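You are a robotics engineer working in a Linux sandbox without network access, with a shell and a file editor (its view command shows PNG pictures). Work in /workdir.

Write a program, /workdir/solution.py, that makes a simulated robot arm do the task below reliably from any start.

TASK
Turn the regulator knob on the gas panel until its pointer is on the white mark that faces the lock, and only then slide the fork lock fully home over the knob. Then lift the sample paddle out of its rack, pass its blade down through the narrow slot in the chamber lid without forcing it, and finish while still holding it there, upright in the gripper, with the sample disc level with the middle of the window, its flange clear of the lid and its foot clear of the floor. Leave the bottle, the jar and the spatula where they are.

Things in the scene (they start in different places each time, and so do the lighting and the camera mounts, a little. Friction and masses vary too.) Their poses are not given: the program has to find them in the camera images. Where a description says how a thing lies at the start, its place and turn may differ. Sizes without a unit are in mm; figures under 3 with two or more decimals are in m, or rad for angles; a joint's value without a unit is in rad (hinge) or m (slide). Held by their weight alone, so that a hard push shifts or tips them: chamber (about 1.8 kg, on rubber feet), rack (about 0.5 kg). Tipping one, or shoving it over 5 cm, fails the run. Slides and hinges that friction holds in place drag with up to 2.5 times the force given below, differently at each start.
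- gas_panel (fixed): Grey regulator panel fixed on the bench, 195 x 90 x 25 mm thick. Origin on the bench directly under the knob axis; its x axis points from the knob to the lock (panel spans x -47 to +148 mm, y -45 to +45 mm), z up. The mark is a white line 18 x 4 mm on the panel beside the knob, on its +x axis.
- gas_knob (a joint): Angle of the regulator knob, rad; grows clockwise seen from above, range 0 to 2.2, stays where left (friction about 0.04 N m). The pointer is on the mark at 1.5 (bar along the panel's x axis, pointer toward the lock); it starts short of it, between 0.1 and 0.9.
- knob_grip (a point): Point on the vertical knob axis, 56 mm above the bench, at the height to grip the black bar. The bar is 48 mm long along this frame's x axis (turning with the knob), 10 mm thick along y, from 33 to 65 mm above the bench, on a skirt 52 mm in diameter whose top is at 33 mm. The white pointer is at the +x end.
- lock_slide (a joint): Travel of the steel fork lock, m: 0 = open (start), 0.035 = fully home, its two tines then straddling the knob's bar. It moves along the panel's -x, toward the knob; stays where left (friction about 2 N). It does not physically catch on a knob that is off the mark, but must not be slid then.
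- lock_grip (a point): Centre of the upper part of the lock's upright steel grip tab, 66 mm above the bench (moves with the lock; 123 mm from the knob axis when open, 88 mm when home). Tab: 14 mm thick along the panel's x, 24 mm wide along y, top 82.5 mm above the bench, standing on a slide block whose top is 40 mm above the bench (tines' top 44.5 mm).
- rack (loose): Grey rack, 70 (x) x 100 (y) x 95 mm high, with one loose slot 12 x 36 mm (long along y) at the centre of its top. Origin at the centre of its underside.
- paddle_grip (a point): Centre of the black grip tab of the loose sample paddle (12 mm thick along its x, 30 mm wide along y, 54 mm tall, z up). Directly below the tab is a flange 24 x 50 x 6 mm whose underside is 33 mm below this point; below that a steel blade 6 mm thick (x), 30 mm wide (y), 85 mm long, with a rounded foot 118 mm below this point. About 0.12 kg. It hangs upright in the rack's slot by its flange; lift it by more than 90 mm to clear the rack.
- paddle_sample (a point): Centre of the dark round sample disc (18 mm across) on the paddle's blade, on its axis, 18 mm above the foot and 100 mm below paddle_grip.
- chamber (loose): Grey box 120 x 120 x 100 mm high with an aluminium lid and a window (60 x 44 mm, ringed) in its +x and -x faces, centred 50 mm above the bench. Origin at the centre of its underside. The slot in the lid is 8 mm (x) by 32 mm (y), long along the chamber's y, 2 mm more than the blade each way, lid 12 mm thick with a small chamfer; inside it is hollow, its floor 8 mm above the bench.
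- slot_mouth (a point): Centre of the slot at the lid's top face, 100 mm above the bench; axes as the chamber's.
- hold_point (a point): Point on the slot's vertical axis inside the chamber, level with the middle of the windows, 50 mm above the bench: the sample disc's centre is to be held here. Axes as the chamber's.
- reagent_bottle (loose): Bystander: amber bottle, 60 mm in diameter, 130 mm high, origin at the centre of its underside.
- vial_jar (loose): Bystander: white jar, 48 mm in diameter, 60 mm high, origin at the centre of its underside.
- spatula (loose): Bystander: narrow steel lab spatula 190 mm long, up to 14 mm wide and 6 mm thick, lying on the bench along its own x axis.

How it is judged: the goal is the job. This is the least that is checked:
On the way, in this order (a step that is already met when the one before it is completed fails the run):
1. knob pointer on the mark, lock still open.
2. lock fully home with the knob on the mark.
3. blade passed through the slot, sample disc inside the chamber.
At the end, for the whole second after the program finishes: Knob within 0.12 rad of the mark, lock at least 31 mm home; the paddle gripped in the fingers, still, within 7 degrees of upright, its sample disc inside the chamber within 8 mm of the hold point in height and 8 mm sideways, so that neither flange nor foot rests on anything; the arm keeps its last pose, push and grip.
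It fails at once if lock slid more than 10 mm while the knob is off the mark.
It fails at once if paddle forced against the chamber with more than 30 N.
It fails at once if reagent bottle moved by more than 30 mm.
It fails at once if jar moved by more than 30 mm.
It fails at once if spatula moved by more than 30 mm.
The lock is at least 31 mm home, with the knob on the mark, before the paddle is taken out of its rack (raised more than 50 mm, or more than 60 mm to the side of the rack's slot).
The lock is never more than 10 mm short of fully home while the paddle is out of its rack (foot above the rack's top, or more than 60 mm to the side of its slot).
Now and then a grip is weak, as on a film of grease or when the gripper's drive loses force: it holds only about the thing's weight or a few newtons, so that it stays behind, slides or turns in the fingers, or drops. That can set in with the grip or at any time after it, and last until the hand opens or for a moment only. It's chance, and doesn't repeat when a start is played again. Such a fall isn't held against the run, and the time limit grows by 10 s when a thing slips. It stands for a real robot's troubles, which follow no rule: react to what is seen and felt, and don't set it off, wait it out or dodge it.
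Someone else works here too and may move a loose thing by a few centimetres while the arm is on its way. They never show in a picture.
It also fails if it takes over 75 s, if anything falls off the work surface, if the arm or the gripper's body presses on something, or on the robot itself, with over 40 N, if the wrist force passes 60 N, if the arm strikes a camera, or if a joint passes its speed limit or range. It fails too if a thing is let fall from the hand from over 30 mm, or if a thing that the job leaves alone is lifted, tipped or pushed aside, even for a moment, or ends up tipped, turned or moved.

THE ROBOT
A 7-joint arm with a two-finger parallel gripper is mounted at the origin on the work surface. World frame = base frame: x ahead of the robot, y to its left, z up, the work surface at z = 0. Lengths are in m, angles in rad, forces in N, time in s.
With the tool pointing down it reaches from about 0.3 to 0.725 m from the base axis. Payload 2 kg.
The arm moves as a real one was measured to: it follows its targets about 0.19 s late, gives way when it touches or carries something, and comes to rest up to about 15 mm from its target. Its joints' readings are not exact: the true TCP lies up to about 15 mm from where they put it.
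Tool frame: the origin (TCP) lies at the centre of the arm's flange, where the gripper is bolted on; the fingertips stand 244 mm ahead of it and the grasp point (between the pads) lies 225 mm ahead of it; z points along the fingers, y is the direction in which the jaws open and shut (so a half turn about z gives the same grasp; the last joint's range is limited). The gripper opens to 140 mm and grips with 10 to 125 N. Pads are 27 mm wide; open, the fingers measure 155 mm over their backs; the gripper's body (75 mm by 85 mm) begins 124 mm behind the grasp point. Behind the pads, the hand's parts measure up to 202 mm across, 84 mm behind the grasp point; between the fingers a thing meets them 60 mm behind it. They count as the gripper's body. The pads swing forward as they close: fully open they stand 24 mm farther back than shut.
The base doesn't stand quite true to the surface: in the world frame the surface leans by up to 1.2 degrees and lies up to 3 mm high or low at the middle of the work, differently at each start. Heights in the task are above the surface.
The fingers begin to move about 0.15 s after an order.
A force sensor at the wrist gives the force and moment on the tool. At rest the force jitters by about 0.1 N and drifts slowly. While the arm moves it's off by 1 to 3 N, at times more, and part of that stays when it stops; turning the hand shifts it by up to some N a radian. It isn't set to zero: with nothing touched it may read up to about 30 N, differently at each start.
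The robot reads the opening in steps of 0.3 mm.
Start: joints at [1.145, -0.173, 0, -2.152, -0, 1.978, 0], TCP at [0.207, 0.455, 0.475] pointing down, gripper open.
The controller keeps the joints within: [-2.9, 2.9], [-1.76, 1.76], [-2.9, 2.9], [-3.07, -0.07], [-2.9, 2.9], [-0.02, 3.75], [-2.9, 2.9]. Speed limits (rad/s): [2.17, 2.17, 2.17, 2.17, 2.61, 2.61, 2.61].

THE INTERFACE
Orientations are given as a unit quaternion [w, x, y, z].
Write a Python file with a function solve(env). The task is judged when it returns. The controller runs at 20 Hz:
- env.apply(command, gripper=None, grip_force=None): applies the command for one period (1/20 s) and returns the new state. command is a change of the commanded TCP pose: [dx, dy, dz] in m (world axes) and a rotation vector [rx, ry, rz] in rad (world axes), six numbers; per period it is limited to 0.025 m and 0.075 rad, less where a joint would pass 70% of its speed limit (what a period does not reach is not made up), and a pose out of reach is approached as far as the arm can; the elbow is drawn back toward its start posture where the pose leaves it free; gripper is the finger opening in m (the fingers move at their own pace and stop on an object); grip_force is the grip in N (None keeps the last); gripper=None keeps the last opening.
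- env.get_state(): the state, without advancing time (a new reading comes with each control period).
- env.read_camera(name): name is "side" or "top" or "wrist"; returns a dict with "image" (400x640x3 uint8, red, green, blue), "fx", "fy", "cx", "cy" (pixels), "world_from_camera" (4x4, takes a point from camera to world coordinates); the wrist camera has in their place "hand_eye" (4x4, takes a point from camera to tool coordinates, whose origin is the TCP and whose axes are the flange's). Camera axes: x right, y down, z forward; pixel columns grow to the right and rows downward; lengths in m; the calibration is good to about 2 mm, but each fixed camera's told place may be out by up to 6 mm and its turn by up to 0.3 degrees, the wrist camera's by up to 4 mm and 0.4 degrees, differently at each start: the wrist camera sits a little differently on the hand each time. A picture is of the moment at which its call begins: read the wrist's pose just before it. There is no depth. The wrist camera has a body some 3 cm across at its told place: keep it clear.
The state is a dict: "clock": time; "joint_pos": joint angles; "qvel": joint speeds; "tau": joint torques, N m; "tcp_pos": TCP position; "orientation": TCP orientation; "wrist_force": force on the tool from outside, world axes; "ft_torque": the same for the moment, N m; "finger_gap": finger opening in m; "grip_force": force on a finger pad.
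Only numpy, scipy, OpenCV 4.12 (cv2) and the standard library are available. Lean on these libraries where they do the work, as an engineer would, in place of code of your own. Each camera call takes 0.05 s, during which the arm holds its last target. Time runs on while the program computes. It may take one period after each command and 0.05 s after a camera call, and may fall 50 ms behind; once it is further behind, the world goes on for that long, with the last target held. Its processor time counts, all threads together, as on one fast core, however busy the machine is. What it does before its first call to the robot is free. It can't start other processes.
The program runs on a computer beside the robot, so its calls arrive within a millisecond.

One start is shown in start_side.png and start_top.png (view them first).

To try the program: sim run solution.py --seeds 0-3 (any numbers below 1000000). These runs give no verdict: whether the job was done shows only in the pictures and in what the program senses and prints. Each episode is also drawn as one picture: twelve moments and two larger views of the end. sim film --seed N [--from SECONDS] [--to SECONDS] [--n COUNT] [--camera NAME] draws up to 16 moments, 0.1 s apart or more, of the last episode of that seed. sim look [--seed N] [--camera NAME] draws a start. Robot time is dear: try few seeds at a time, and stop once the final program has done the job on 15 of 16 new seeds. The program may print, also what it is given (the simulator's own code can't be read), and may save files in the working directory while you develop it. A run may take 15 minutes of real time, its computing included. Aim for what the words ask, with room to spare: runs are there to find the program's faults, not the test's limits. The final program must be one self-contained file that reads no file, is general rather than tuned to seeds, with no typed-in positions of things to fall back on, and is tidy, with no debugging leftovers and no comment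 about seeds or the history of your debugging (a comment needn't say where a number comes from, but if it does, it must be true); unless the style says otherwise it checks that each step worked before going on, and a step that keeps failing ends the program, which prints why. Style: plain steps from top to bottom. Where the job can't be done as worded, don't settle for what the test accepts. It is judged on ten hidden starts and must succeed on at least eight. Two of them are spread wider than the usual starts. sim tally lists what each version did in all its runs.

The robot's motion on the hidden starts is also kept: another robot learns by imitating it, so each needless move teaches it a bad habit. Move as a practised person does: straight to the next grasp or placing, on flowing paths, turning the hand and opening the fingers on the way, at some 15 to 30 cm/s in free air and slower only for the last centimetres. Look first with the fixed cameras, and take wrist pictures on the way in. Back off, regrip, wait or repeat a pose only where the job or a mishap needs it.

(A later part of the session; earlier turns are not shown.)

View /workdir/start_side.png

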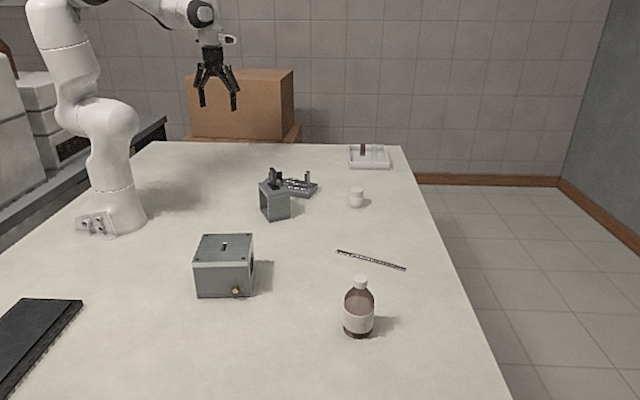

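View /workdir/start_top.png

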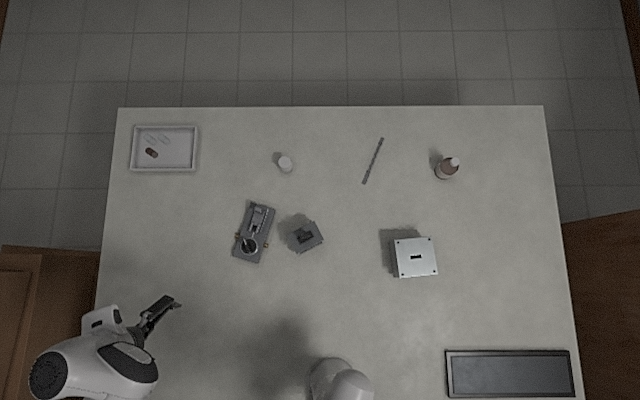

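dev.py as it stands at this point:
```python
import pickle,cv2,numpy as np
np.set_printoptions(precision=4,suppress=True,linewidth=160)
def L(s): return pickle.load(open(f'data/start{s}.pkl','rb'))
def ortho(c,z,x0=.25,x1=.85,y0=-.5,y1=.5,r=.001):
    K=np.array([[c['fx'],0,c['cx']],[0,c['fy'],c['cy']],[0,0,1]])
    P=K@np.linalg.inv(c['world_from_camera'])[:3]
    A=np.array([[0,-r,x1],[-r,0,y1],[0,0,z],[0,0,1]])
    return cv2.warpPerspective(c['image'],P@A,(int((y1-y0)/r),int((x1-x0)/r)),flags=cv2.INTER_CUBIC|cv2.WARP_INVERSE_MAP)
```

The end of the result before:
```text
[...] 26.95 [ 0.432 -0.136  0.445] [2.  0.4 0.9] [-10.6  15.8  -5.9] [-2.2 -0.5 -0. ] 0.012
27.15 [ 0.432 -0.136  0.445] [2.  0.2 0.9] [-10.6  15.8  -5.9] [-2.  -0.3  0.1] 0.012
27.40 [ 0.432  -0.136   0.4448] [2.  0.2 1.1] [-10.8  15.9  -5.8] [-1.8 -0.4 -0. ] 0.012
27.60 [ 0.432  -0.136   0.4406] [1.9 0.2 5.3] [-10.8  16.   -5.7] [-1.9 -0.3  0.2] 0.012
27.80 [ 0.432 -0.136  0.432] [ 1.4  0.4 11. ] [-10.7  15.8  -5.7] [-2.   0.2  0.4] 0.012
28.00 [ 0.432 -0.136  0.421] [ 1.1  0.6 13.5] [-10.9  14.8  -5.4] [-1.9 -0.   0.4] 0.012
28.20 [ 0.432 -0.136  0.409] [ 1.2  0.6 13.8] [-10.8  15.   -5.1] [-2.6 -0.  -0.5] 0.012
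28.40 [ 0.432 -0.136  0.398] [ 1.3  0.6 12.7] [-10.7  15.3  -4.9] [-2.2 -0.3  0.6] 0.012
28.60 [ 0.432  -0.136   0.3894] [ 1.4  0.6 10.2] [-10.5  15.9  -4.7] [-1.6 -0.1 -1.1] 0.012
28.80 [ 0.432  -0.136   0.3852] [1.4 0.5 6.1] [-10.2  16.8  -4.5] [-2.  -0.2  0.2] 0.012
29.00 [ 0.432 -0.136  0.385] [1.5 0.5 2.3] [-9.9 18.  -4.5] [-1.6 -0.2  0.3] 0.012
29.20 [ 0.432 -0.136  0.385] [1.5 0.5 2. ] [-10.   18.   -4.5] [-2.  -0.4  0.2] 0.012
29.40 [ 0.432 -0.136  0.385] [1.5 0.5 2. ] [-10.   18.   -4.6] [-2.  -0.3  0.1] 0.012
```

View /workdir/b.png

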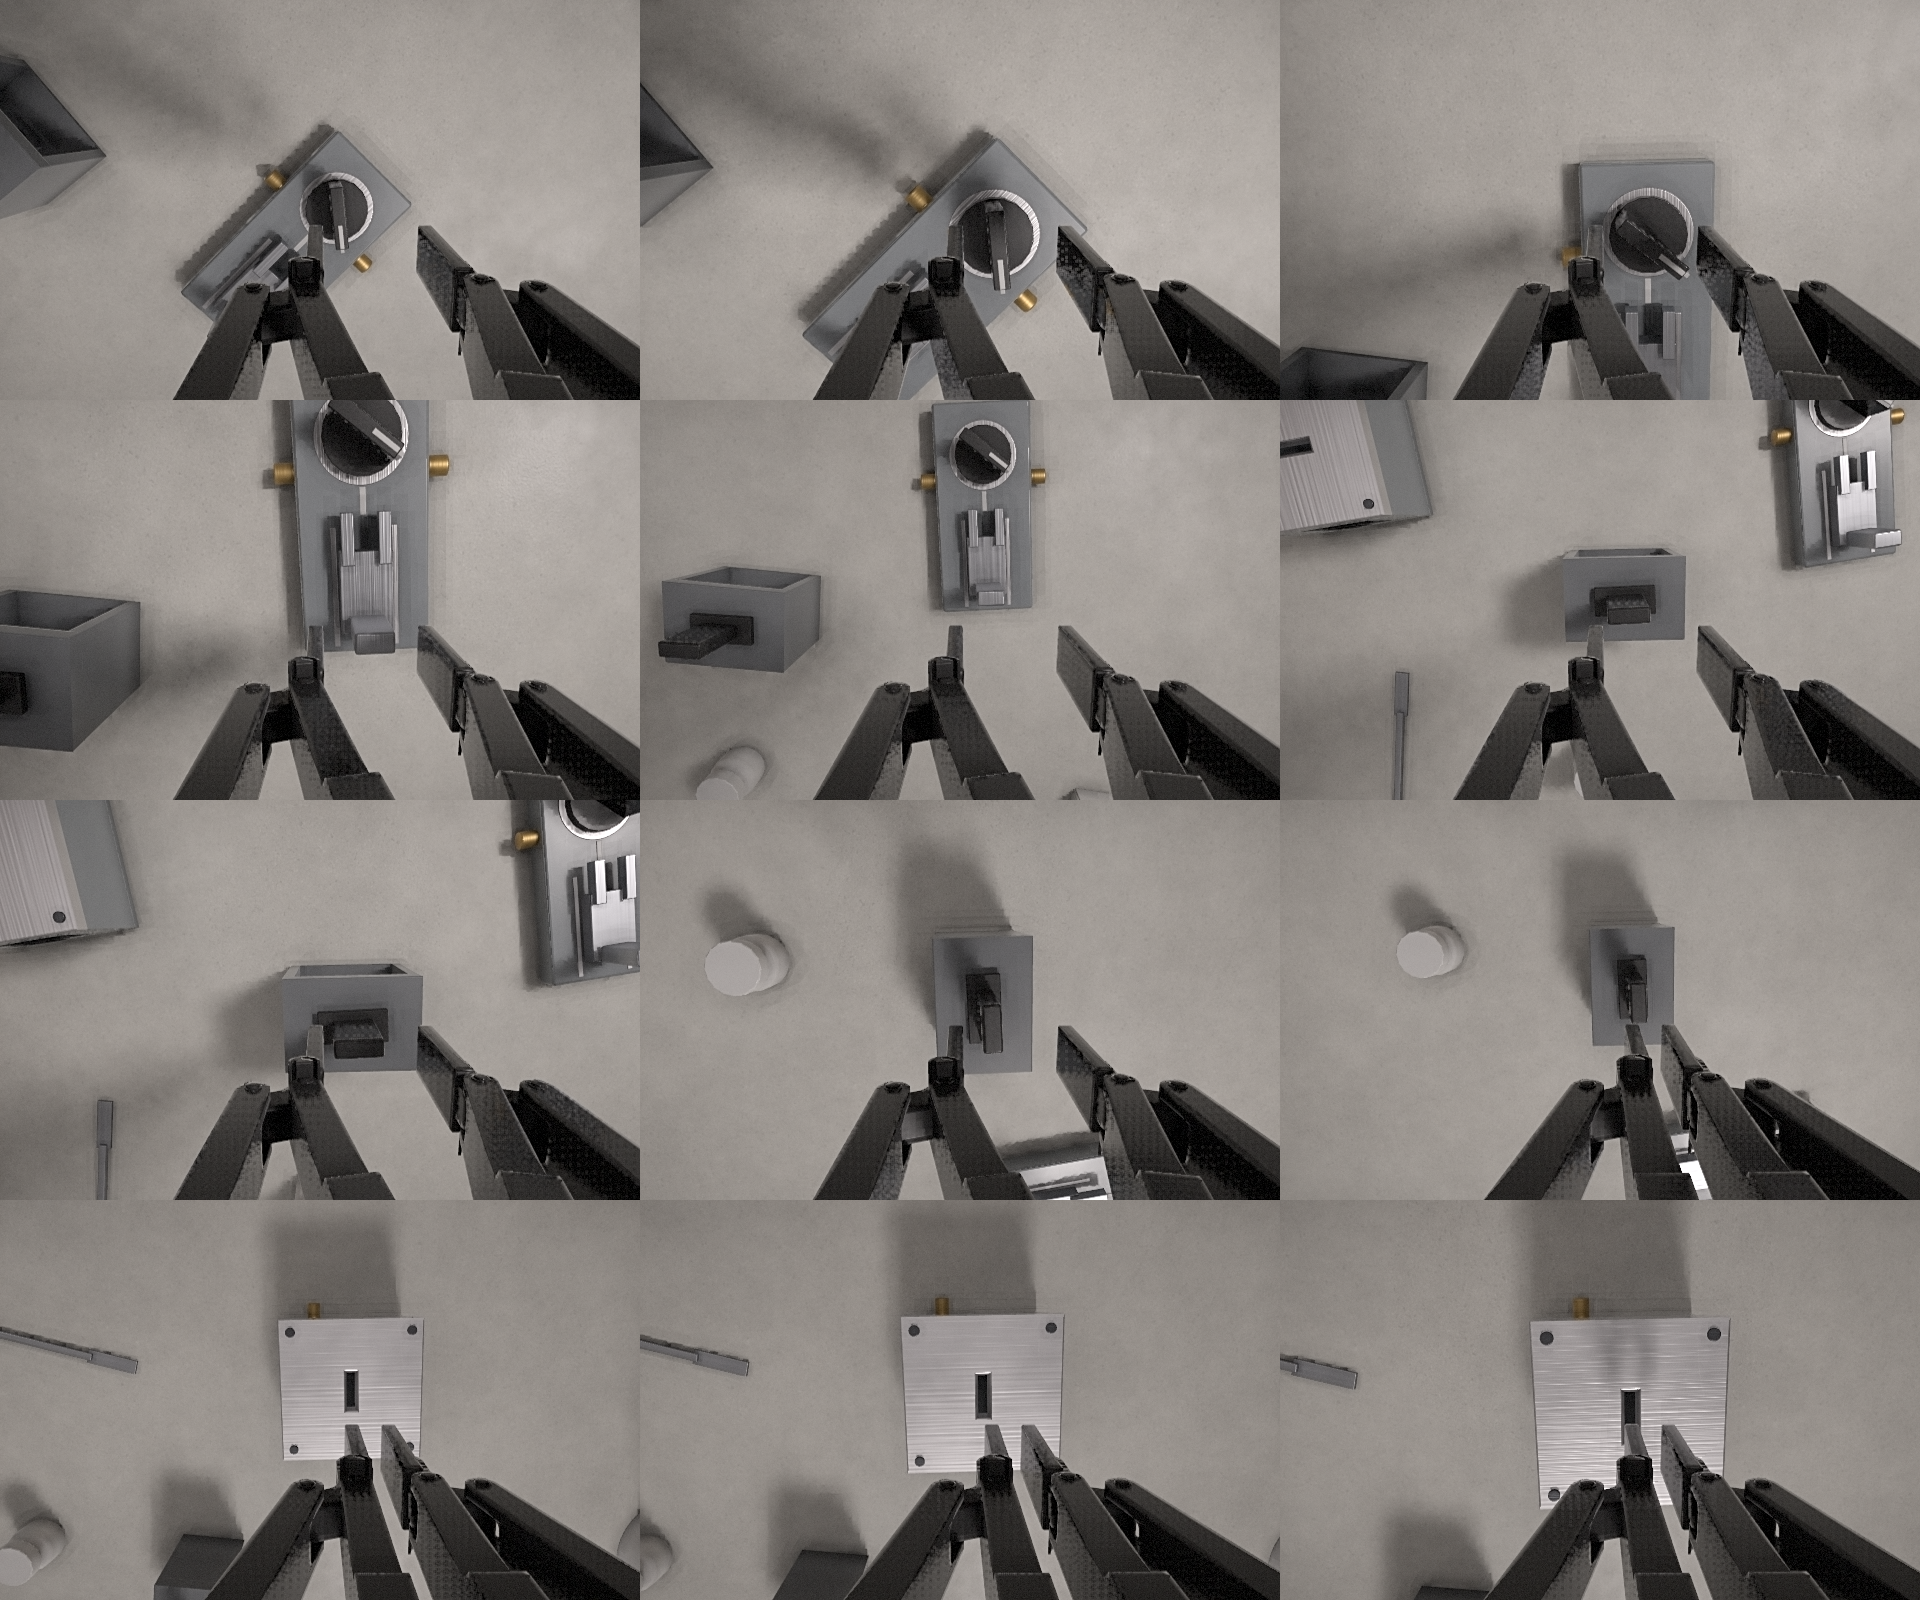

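```bash
cd /workdir; python3 - <<'E'
from dev import *
log,pics=pickle.load(open('data/p1.pkl','rb'))
def z(im,x,y,w=200,h=200,f=3):
    im=(255*(im/255.)**.7).astype(np.uint8)
    return cv2.resize(im[y:y+h,x:x+w,::-1],None,fx=f,fy=f,interpolation=cv2.INTER_CUBIC)
I=lambda i:pics[i][1]['image']
cv2.imwrite('b.png',np.vstack([np.hstack([z(I(1),260,130),z(I(3),260,70),z(I(7),260,110)]),np.hstack([z(I(10),240,90),z(L(2)['wrist']['image'],150,220,100,100,6),z(L(2)['wrist']['image'],500,220,100,100,6)])]))
E
cat > ident.py <<'E'
from dev import *
from scipy.spatial.transform import Rotation as Ro
from scipy.optimize import least_squares
DH=[(0,.333,0),(0,0,-1),(0,.316,1),(.0825,0,1),(-.0825,.384,-1),(0,0,1),(.088,.107,1)]
def fk(q):
    T=np.eye(4);Z=[];O=[]
    for (a,d,al),t in zip(DH,q):
        ca,sa=1-abs(al),al;c,s=np.cos(t),np.sin(t)
        T=T@np.array([[c,-s,0,a],[s*ca,c*ca,-sa,-sa*d],[s*sa,c*sa,ca,ca*d],[0,0,0,1]]);Z.append(T[:3,2]);O.append(T[:3,3])
    Z=np.array(Z);O=np.array(O)
    return T,np.vstack([np.cross(Z,T[:3,3]-O).T,Z.T])
if __name__=='__main__':
    log,pics=pickle.load(open('data/p1.pkl','rb'))
    for i in (0,100,300): 
        s=log[i][2];T,J=fk(s['joint_pos']);print(s['joint_pos'],T[:3,3]-s['tcp_pos'],(Ro.from_matrix(T[:3,:3]).inv()*Ro.from_quat(s['orientation'],scalar_first=True)).as_rotvec())
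    E=np.array([np.r_[p-s['tcp_pos'],(Ro.from_matrix(R)*Ro.from_quat(s['orientation'],scalar_first=True).inv()).as_rotvec()] for p,R,s in log])
    t=np.array([s['clock'] for _,_,s in log]);Q=np.array([s['joint_pos'] for _,_,s in log]);V=np.gradient(Q,t,axis=0);A=np.gradient(V,t,axis=0)
    J=np.array([fk(q)[1] for q in Q])
    print(Q[-12:].std(0)*1000, np.array([s['qvel'] for _,_,s in log[-12:]]).std(0))
    Kq=np.diag([40,30,50,25,35,25,10.])
    mv=np.abs(V).max(1)>.05
    W=np.array([1,1,1,.3,.3,.3])*1000
    def res(x):
        K=Kq+J.transpose(0,2,1)@np.diag([x[21]*100]*3+[x[22]]*3)@J
        tau=x[:7]*np.tanh(V/.01)+x[14:21]*A
        e=np.linalg.solve(K,tau[...,None])[...,0]+x[7:14]*V
        return (((J@e[...,None])[...,0]-E)*W)[mv].ravel()
    r=least_squares(res,np.r_[[.5]*7,[.16]*7,[.5]*7,7.5,15],loss='soft_l1');print(r.x,r.fun.reshape(-1,6).std(0))
    def res(x):
        JT=J.transpose(0,2,1)
        K=Kq+JT@np.diag([x[21]*100]*3+[x[22]]*3)@J
        tau=x[:7]*np.tanh(V/.01)+x[14:21]*A+x[7:14]*V+(JT@np.diag([x[23]]*3+[x[24]]*3)@J@V[...,None])[...,0]
        e=np.linalg.solve(K,tau[...,None])[...,0]
        return (((J@e[...,None])[...,0]-E)*W)[mv].ravel()
    r=least_squares(res,np.r_[[.5]*7,4,6,5,5,3,2,1,[.5]*7,7.5,15,37,2],loss='soft_l1');print(r.x,r.fun.reshape(-1,6).std(0))
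    print((((J@(.16*V)[...,None])[...,0]-E)*W)[mv].std(0))
E
python3 ident.py
```

View /workdir/b.png

```text
[ 1.145  -0.1741 -0.0002 -2.1509  0.      1.9786  0.    ] [ 0.  0. -0.] [ 0. -0. -0.]
[ 0.7693 -0.0615 -0.0476 -2.4086 -0.0197  2.3329  0.5459] [-0. -0. -0.] [ 0. -0. -0.]
[ 0.2608 -0.0087 -0.0286 -1.9535 -0.0069  1.9617 -1.375 ] [ 0. -0. -0.] [0. 0. 0.]
[0.3217 0.1505 0.3204 0.0347 0.0643 0.2171 0.0031] [0.0014 0.0039 0.0012 0.002  0.0009 0.0045 0.0009]
[ 0.1689  1.2381  0.2681  1.5926  1.0116  0.6703  0.1577  0.163   0.1638  0.1666  0.1529 -0.0545  0.1642  0.1951  3.3662  1.7623  4.3548  1.0344  0.5516
 -0.0433  0.1923  3.1572  6.3737] [2.6502 1.4891 3.4875 2.0162 2.2619 1.6453]
[ 0.0253  0.6424  0.469   0.9682  0.9561  0.8549  0.2089 14.1713  8.8855  9.3197  5.9125  0.1312  2.9335  1.9107  2.6229  1.512   3.1342  0.9648  0.4948
  0.1156  0.1972  1.8076  7.0388 17.8812  1.3847] [2.0418 1.3503 2.8201 1.9339 2.0481 1.4487]
[6.1227 5.4362 5.4045 2.2679 3.971  6.4538]
```

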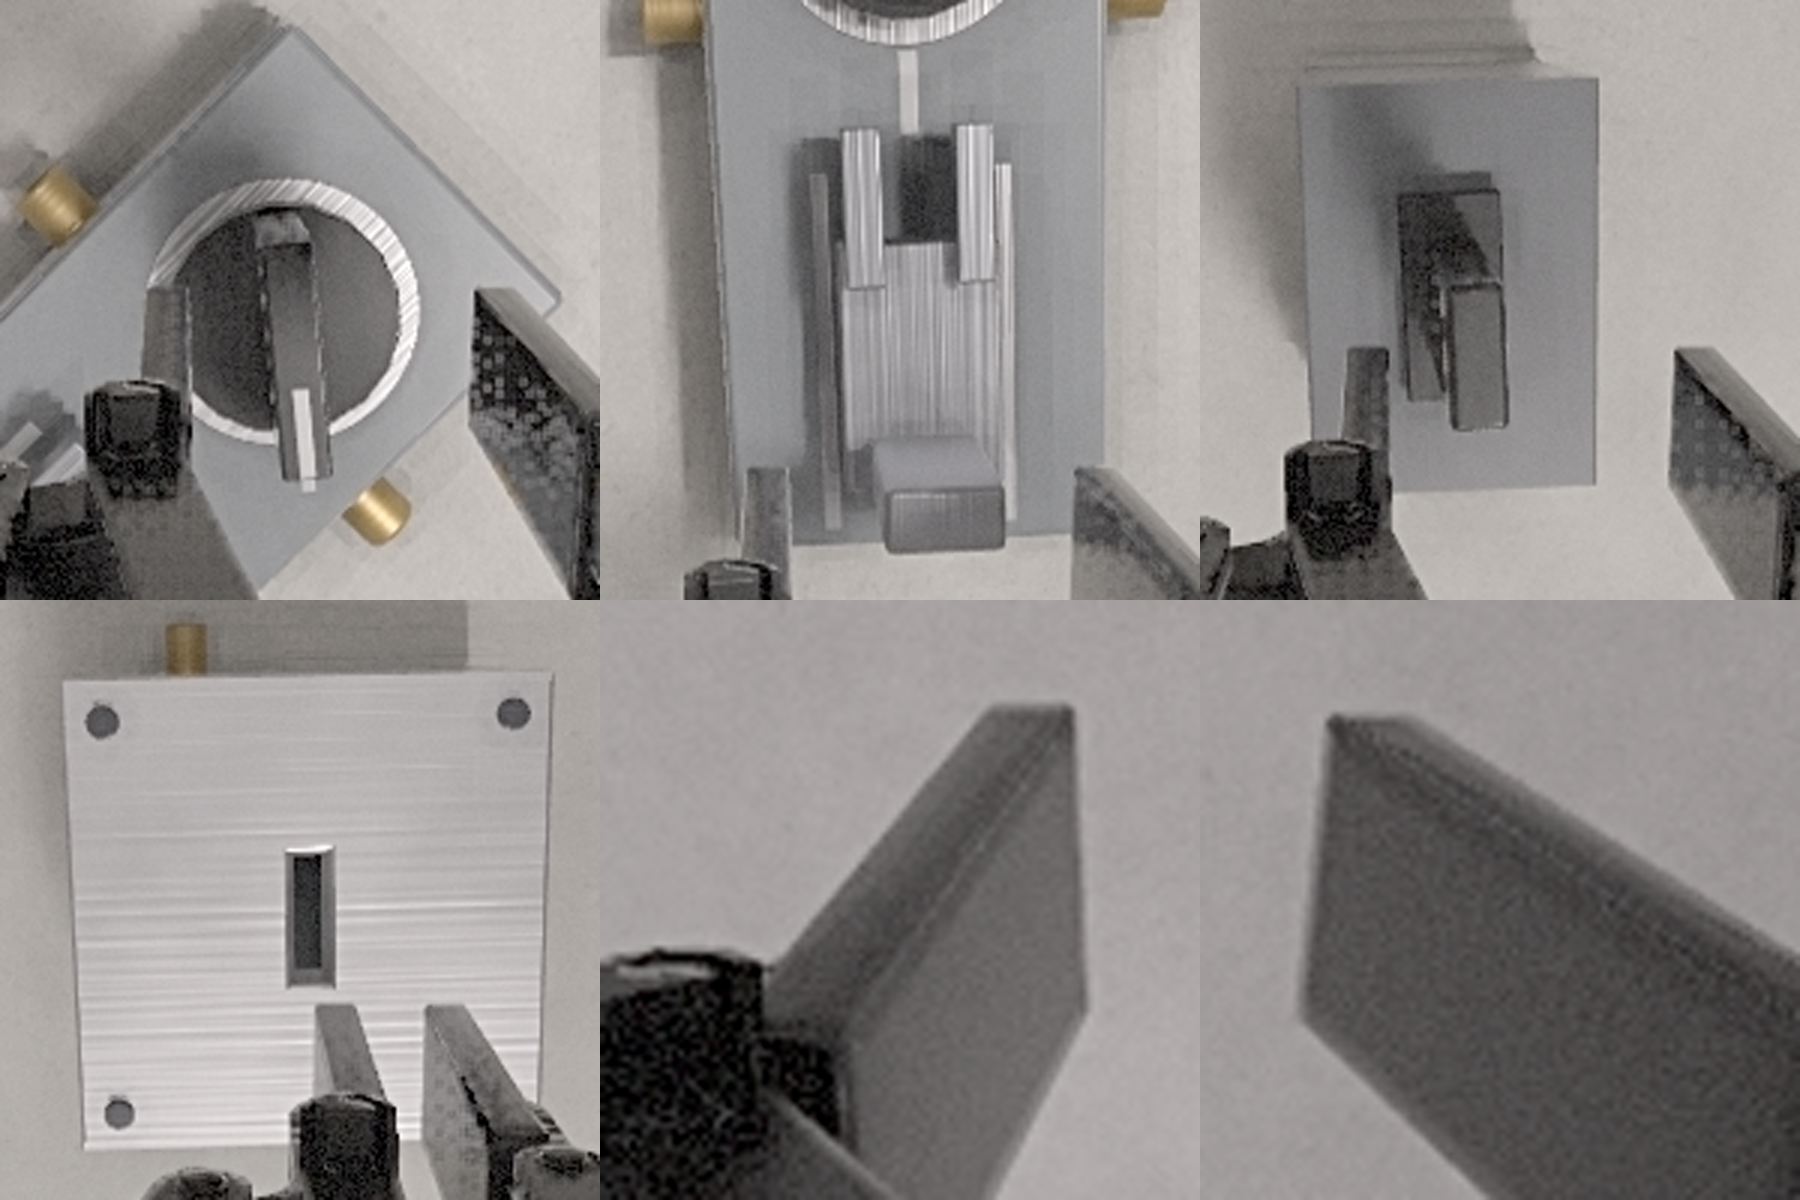

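```bash
cd /workdir; cat > ident2.py <<'E'
from ident import *
log,pics=pickle.load(open('data/p1.pkl','rb'))
t=np.array([s['clock'] for _,_,s in log]);Q=np.array([s['joint_pos'] for _,_,s in log]);V=np.gradient(Q,t,axis=0)
q0=np.array([1.145,-.173,0,-2.152,0,1.978,0])
def ik(q,p,R,k):
    T,J=fk(q);q=q+(np.eye(7)-np.linalg.pinv(J)@J)@(q0-q)*k
    for _ in range(3):
        T,J=fk(q);q=q+np.linalg.pinv(J)@np.r_[p-T[:3,3],Ro.from_matrix(R@T[:3,:3].T).as_rotvec()]
    return q
T0=fk(q0)[0];s=log[0][2];dp=T0[:3,3]-s['tcp_pos'];dR=Ro.from_quat(s['orientation'],scalar_first=True).as_matrix().T@T0[:3,:3];print(dp)
best=None
for k in (0,.005,.01,.02,.03,.05,.1,.2):
    q=q0;QT=[]
    for p,R,s in log: q=ik(q,p+dp,R@dR,k);QT.append(q)
    QT=np.array(QT);e=np.median(abs(QT-Q),0);print(k,e*1000)
    if best is None or e.sum()<best[0]:best=(e.sum(),QT)
QT=best[1]
for i in range(0,400,5):print('%.2f'%t[i],((QT-Q)[i]*1000).round(0),(V[i]*1000).round(0))
A=np.gradient(V,t,axis=0)
for j in range(7):
    m=abs(V[:,j])>.015;X=np.c_[np.sign(V[m,j]),V[m,j],A[m,j]];y=(QT-Q)[m,j];c=np.linalg.lstsq(X,y)[0];print(j,m.sum(),c,(X@c-y).std())
E
python3 ident2.py
```

```text
[-0.0001 -0.     -0.0012]
0 [387.3652  45.0645 394.8817  15.0518  44.5998  19.4341  78.8328]
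0.005 [395.1974  45.0897 398.7686  13.0487  44.5868  24.5862  78.9904]
0.01 [397.2778  45.1418 400.8664  11.8503  44.8113  34.632   79.6737]
0.02 [398.2842  45.167  401.8812  12.8625  45.4946  46.3305  83.8882]
0.03 [398.2442  45.1678 401.8408  13.8885  46.136   50.0674  89.7401]
0.05 [398.1887  45.1775 401.7849  15.313   46.6007  53.0076  96.389 ]
0.1 [398.3439  45.2449 401.9413  15.3118  47.1468  58.5807 104.7801]
0.2 [398.5541  45.3499 402.1532  15.3108  47.4726  57.1921 113.545 ]
0.05 [-1.  0. -1. -3. -0.  0. -1.] [-0.  0. -1. -0. -0. -0. -0.]
0.30 [-24. -18. -26. -48.  -7.  29. -34.] [-55.   0. -85. -45.  -0.   0. -29.]
0.55 [-41. -35. -47. -83. -21.  62. -58.] [-218.   -7. -231. -221.  -30.  186. -259.]
0.80 [-33. -25. -53. -69. -26.  62. -56.] [-283.   -2. -257. -235.  -53.  235. -318.]
1.05 [ -6.  -2. -49. -36. -23.  48. -36.] [-249.    0. -175. -153.  -24.  177. -262.]
1.30 [ 35.   1. -36. -14. -22.  27.  -1.] [-120.   19.   -9.  -32.    0.   51.  -88.]
1.55 [ 44.  -1. -38. -13. -22.  23.   4.] [-20.   0.  42.   0.   0.   2.  -0.]
1.80 [ 55.  -1. -52. -13. -22.  23.   4.] [-57.   0.  56.   0.   0.  -0.   0.]
2.10 [ 71.   9. -68. -24. -20.  45.   2.] [-41.   7.  39. -13.  -0.  32.  -1.]
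2.35 [ 83.  44. -83. -44. -10.  91.  -4.] [ -47.  139.   38. -176.    0.  337.  -13.]
2.60 [ 95.  38. -95. -25.   2.  66. -10.] [ -45.  235.   39. -149.   -0.  351.  -12.]
2.85 [ 106.   -2. -105.  -10.    3.   21.   -9.] [-43.  61.  42.  -1.   0.  41.  -3.]
3.10 [ 117.   -4. -115.  -10.    3.   19.   -8.] [-39.   0.  38.   0.  -0.   1.  -2.]
3.35 [ 126.   -4. -124.  -10.    3.   18.   -8.] [-35.  -0.  35.  -0.   0.   0.  -1.]
3.65 [ 131.   -4. -128.   -9.    3.   18.  114.] [-49.   0.  30.   0.  13.  -0. 225.]
3.90 [ 136.   -4. -130.  -10.    3.   18.  236.] [-61.  -0.  62.   0.   3.   0. 986.]
4.15 [ 141.   -4. -137.  -10.    5.   19.  237.] [ -59.    0.   62.   -0.    2.    0. 1159.]
4.40 [ 150.   -4. -146.  -10.    5.   19.  119.] [-42.   0.  41.   0.   1.   0. 709.]
4.65 [ 157.   -4. -152.  -10.    4.   19.   33.] [-18.   0.  16.  -0.   6.  -0. 100.]
4.90 [ 161.   -4. -156.  -10.    3.   19.   24.] [-13.  -0.  13.   0.   3.  -0.  10.]
5.20 [ 164.   -2. -160.   -7.    3.   18.   22.] [-10.   0.  10.   0.   1.   0.   0.]
5.45 [ 157.   52. -176.   67.   19.   -6.  -17.] [-55.  31.  -0.  87.  -0.  -0.   0.]
5.70 [ 158.  110. -194.  142.   49.  -53.  -69.] [-120.  283.  -33.  427.    1.  -20. -127.]
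5.95 [ 163.  110. -194.  145.   73.  -70.  -78.] [-120.  391.  -41.  577.   32. -190. -171.]
6.20 [ 178.   54. -192.   67.   75.  -46.  -61.] [ -68.  259.   -0.  357.   17. -112.  -75.]
6.45 [ 184.   20. -192.   24.   74.  -34.  -55.] [ -0.  41.   0.  40.  -0. -12.  -0.]
6.70 [ 184.   18. -192.   22.   74.  -33.  -55.] [ 0.  0.  1.  3. -0. -3.  0.]
7.00 [ 187.   11. -195.   27.   71.  -44.  -53.] [-12.   0.  13.   6.   0. -10.   0.]
7.25 [ 194.  -37. -202.   55.   53. -110.  -41.] [ -14.  -54.   13.  223.    0. -326.   -0.]
7.50 [ 200.  -41. -208.   63.   39. -116.  -31.] [ -13. -224.   14.  342.    0. -547.    0.]
7.75 [ 203.   -2. -211.   24.   35.  -47.  -28.] [ -12. -126.   15.  198.   -0. -278.    0.]
8.00 [ 206.    8. -215.    7.   35.  -25.  -28.] [-13.   3.  13.   0.  -0. -14.  -0.]
8.25 [ 209.    8. -218.    7.   35.  -24.  -28.] [-12.   0.  12.  -0.  -0.  -0.   0.]
8.55 [ 209.    3. -225.    2.   34.  -23.  -32.] [-9. -0.  6.  0.  0. -1.  0.]
8.80 [ 192.  -35. -255.  -45.   25.  -11.  -63.] [-155.   -4.  -27.  -27.    0.   -0. -117.]
9.05 [ 191.  -63. -278.  -71.   12.   -1.  -75.] [-265. -123. -192. -161.   -0.   -0. -309.]
9.30 [ 206.  -48. -282.  -53.    4.    3.  -65.] [-294. -131. -201. -140.   -0.    0. -341.]
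9.55 [ 237.  -27. -278.  -31.    3.    3.  -41.] [-236.  -40. -115.  -44.   -0.   -0. -245.]
9.80 [ 275.  -23. -271.  -26.    4.    3.   -9.] [-64.   0.   0.  -3.   0.   0. -45.]
10.05 [ 279.  -23. -276.  -26.    4.    3.   -8.] [-21.  -0.  48.  -0.  -0.  -0.   0.]
10.30 [ 289.  -23. -289.  -26.    3.    3.   -8.] [-54.   0.  51.   0.  -0.  -0.   0.]
10.60 [ 303.  -17. -303.  -44.    6.   27.  -10.] [-41.   0.  41. -28.   0.   0.  -0.]
10.85 [ 312.    3. -315.  -60.   16.   68.  -17.] [ -44.    5.   44. -209.   -0.  222.   -0.]
11.10 [ 322.    7. -326.  -32.   23.   43.  -22.] [ -42.   65.   41. -152.   -0.  197.   -0.]
11.35 [ 332.   -4. -336.  -15.   23.   22.  -22.] [-38.   5.  37.  -4.   0.   8.   0.]
11.60 [ 341.   -4. -345.  -15.   23.   21.  -22.] [-34.   0.  34.  -0.  -0.   1.   0.]
11.90 [ 351.   -4. -354.  -15.   23.   21.  -25.] [-27.  -0.  27.   0.   0.   0.   0.]
12.15 [ 355.   -4. -360.  -15.   23.   21.  -97.] [ -28.    0.   30.    0.    0.   -0. -256.]
12.40 [ 360.   -4. -365.  -15.   22.   21. -174.] [ -33.    0.   33.   -0.   -0.    1. -675.]
12.65 [ 365.   -4. -369.  -15.   21.   21. -225.] [ -34.    0.   33.    0.   -0.    1. -977.]
12.90 [ 369.   -4. -373.  -16.   20.   21. -249.] [  -33.    -0.    32.    -0.    -0.     1. -1135.]
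13.15 [ 373.   -4. -377.  -16.   19.   21. -243.] [  -30.    -0.    30.    -0.     0.     1. -1147.]
13.40 [ 377.   -4. -380.  -16.   19.   22. -209.] [  -26.     0.    26.    -0.     0.     0. -1012.]
13.65 [ 380.   -4. -384.  -16.   18.   23. -147.] [ -20.    0.   20.   -0.   -0.   -0. -730.]
13.90 [ 384.   -4. -388.  -17.   18.   23.  -59.] [ -14.   -0.   14.   -0.    0.   -0. -302.]
14.15 [ 387.   -4. -390.  -17.   18.   23.  -27.] [ -8.   0.  10.   0.   0.  -0. -36.]
14.40 [ 389.   -4. -393.  -17.   18.   23.  -23.] [-8.  0.  8.  0.  0.  0. -4.]
14.70 [ 391.   -8. -395.  -11.   17.   15.  -22.] [-6.  0.  6. -0.  0. -0. -0.]
14.95 [ 394.  -28. -395.   29.    6.  -51.  -14.] [ -6. -38.   7.  71.  -0.  -7.  -0.]
15.20 [ 397.  -25. -396.   39.   -2.  -71.   -9.] [  -5. -108.    6.  214.   -0. -292.   -0.]
15.45 [ 398.   -6. -397.    7.   -2.  -29.   -8.] [ -5. -39.   6.  58.  -0. -70.   0.]
15.70 [ 400.   -4. -398.    4.   -2.  -25.   -8.] [-5. -0.  5. -0.  0. -4.  0.]
15.95 [ 401.   -4. -399.    4.   -2.  -24.   -8.] [-5.  0.  5. -0. -0. -0.  0.]
16.25 [ 395.  -31. -408.  -24.  -15.  -19.  -24.] [-28.  -0.  -0.  -0.   0. -12. -50.]
16.50 [ 388. -106. -432.  -97.  -57.   -7.  -47.] [-151. -151.  -96. -189.   -0.   -0. -317.]
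16.75 [ 385. -149. -437. -119. -120.   -4.  -35.] [-226. -346. -226. -367.   -3.    0. -544.]
17.00 [ 388. -153. -433.  -96. -173.  -13.   -4.] [-263. -349. -259. -346.  -94.    0. -601.]
17.25 [ 406. -140. -427.  -58. -199.  -25.   39.] [-264. -233. -218. -218.  -98.    0. -547.]
17.50 [ 443. -122. -418.  -29. -205.  -31.   99.] [-206. -102.  -90.  -91.  -41.    0. -349.]
17.75 [ 475. -110. -413.  -17. -203.  -31.  145.] [-46. -12.  13. -16.  -0.   0. -59.]
18.00 [ 489. -110. -429.  -15. -203.  -31.  149.] [-71.  -0.  85.  -5.   0.   0.  -4.]
18.25 [ 508. -110. -449.  -14. -203.  -31.  152.] [-82.  -0.  72.  -3.  -0.  -0. -18.]
18.50 [ 528. -110. -466.  -14. -203.  -31.  156.] [-74.  -0.  68.  -3.  -0.   0. -13.]
18.75 [ 546. -110. -482.  -13. -203.  -31.  159.] [-66.  -0.  62.  -2.  -0.   0. -12.]
19.00 [ 561. -110. -497.  -12. -203.  -31.  162.] [-61.  -0.  56.  -2.  -0.   0. -11.]
19.30 [ 577. -105. -516.  -27. -206.  -10.  165.] [-46.  -0.  40. -24.  13.  -0. -12.]
19.55 [ 590.  -89. -541.  -44. -211.   32.  166.] [ -50.    6.   38. -166.   14.  170.  -13.]
19.80 [ 603.  -87. -559.  -23. -214.   13.  167.] [ -48.   55.   37. -134.   12.  171.  -11.]
20.05 [ 614.  -96. -569.   -8. -217.   -6.  169.] [-43.   5.  39.  -3.  14.   6. -10.]
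20.30 [ 624.  -96. -578.   -8. -220.   -6.  172.] [-38.   0.  36.  -0.  12.   0. -10.]
0 336 [-0.4085  0.8976  0.0679] 0.20037110328360797
1 154 [-0.0286  0.4597  0.0162] 0.040318019704793755
2 305 [-0.431   3.3024  0.018 ] 0.22126043718134444
3 193 [0.0127 0.2277 0.0206] 0.012031230276947637
4 39 [-0.0196  2.1907 -0.0539] 0.07541954766674759
5 134 [0.0161 0.1825 0.0145] 0.011283032612100796
6 172 [-0.0187  0.2174  0.0194] 0.058561695524008514
```

```bash
cd /workdir; sed -i 's/@(q0-q)\*k/@((q0-q)*np.eye(7)[2])*k/; /^for i in range(0,400,5)/d' ident2.py; cat >> ident2.py <<'E'
def simj(x,qt,qi):
    db,lag,m,dl=x;tt=np.arange(t[0],t[-1]+.006,.005);u=qt[np.clip(np.searchsorted(t-.05+1e-6,tt)-1,0,None)];q=qi;v=0;out=[];uf=u[0]
    for a in u:
        out.append(q);uf+=(a-uf)*.005/(dl+.005);F=uf-q+m*v/.005
        v=np.sign(F)*max(abs(F)-db,0)/(m/.005+lag);q+=v*.005
    return np.interp(t,tt,out)
for j in range(7):
    r=least_squares(lambda x:simj(x,QT[:,j],Q[0,j])-Q[:,j],[.005,.16,.01,.02],bounds=(0,1),x_scale=[.005,.1,.01,.02]);print(j,r.x,r.fun.std())
E
python3 ident2.py
```

```text
[-0.0001 -0.     -0.0012]
0 [387.3652  45.0645 394.8817  15.0518  44.5998  19.4341  78.8328]
0.005 [225.9018  24.0275 230.7648  16.2861  33.5862  18.9573  62.4012]
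0.01 [135.562   13.1873 141.0155  16.9662  26.1219  20.7283  37.4505]
0.02 [39.1316  8.6211 44.7222 17.5322 11.9648 21.4771 12.2106]
0.03 [ 5.2365  7.6631  6.9579 17.6381  9.7252 21.7431 13.3184]
0.05 [34.6596  7.5415 29.0943 17.6707 18.3897 21.9292 20.15  ]
0.1 [58.4953  7.5345 47.3626 17.6739 19.9099 21.9856 23.1047]
0.2 [60.3263  7.5341 53.5    17.6739 20.0644 21.9874 25.8954]
0 336 [-0.0139  0.1852  0.0237] 0.012014480053243737
1 154 [0.0023 0.2802 0.0277] 0.012360122155331062
2 305 [-0.0154  0.2705  0.0118] 0.014202875458426334
3 193 [0.016  0.2203 0.0201] 0.011524144308068909
4 39 [0.0181 0.218  0.0028] 0.006884903928663593
5 134 [0.0291 0.1546 0.0147] 0.003998435058873448
6 172 [0.0092 0.1941 0.0143] 0.008612706842834158
0 [0.     0.1203 0.0263 0.    ] 0.01175607399819451
1 [0.0028 0.2872 0.0137 0.0466] 0.008093188028566992
2 [0.    0.17  0.013 0.   ] 0.011452670040537424
3 [0.0149 0.0922 0.0081 0.1664] 0.006947304094003241
4 [0.0021 0.8609 0.     0.0001] 0.006996833706247457
5 [0.025  0.1017 0.0093 0.0959] 0.0025462659757814793
6 [0.0112 0.0784 0.0067 0.138 ] 0.00629590668066336
```

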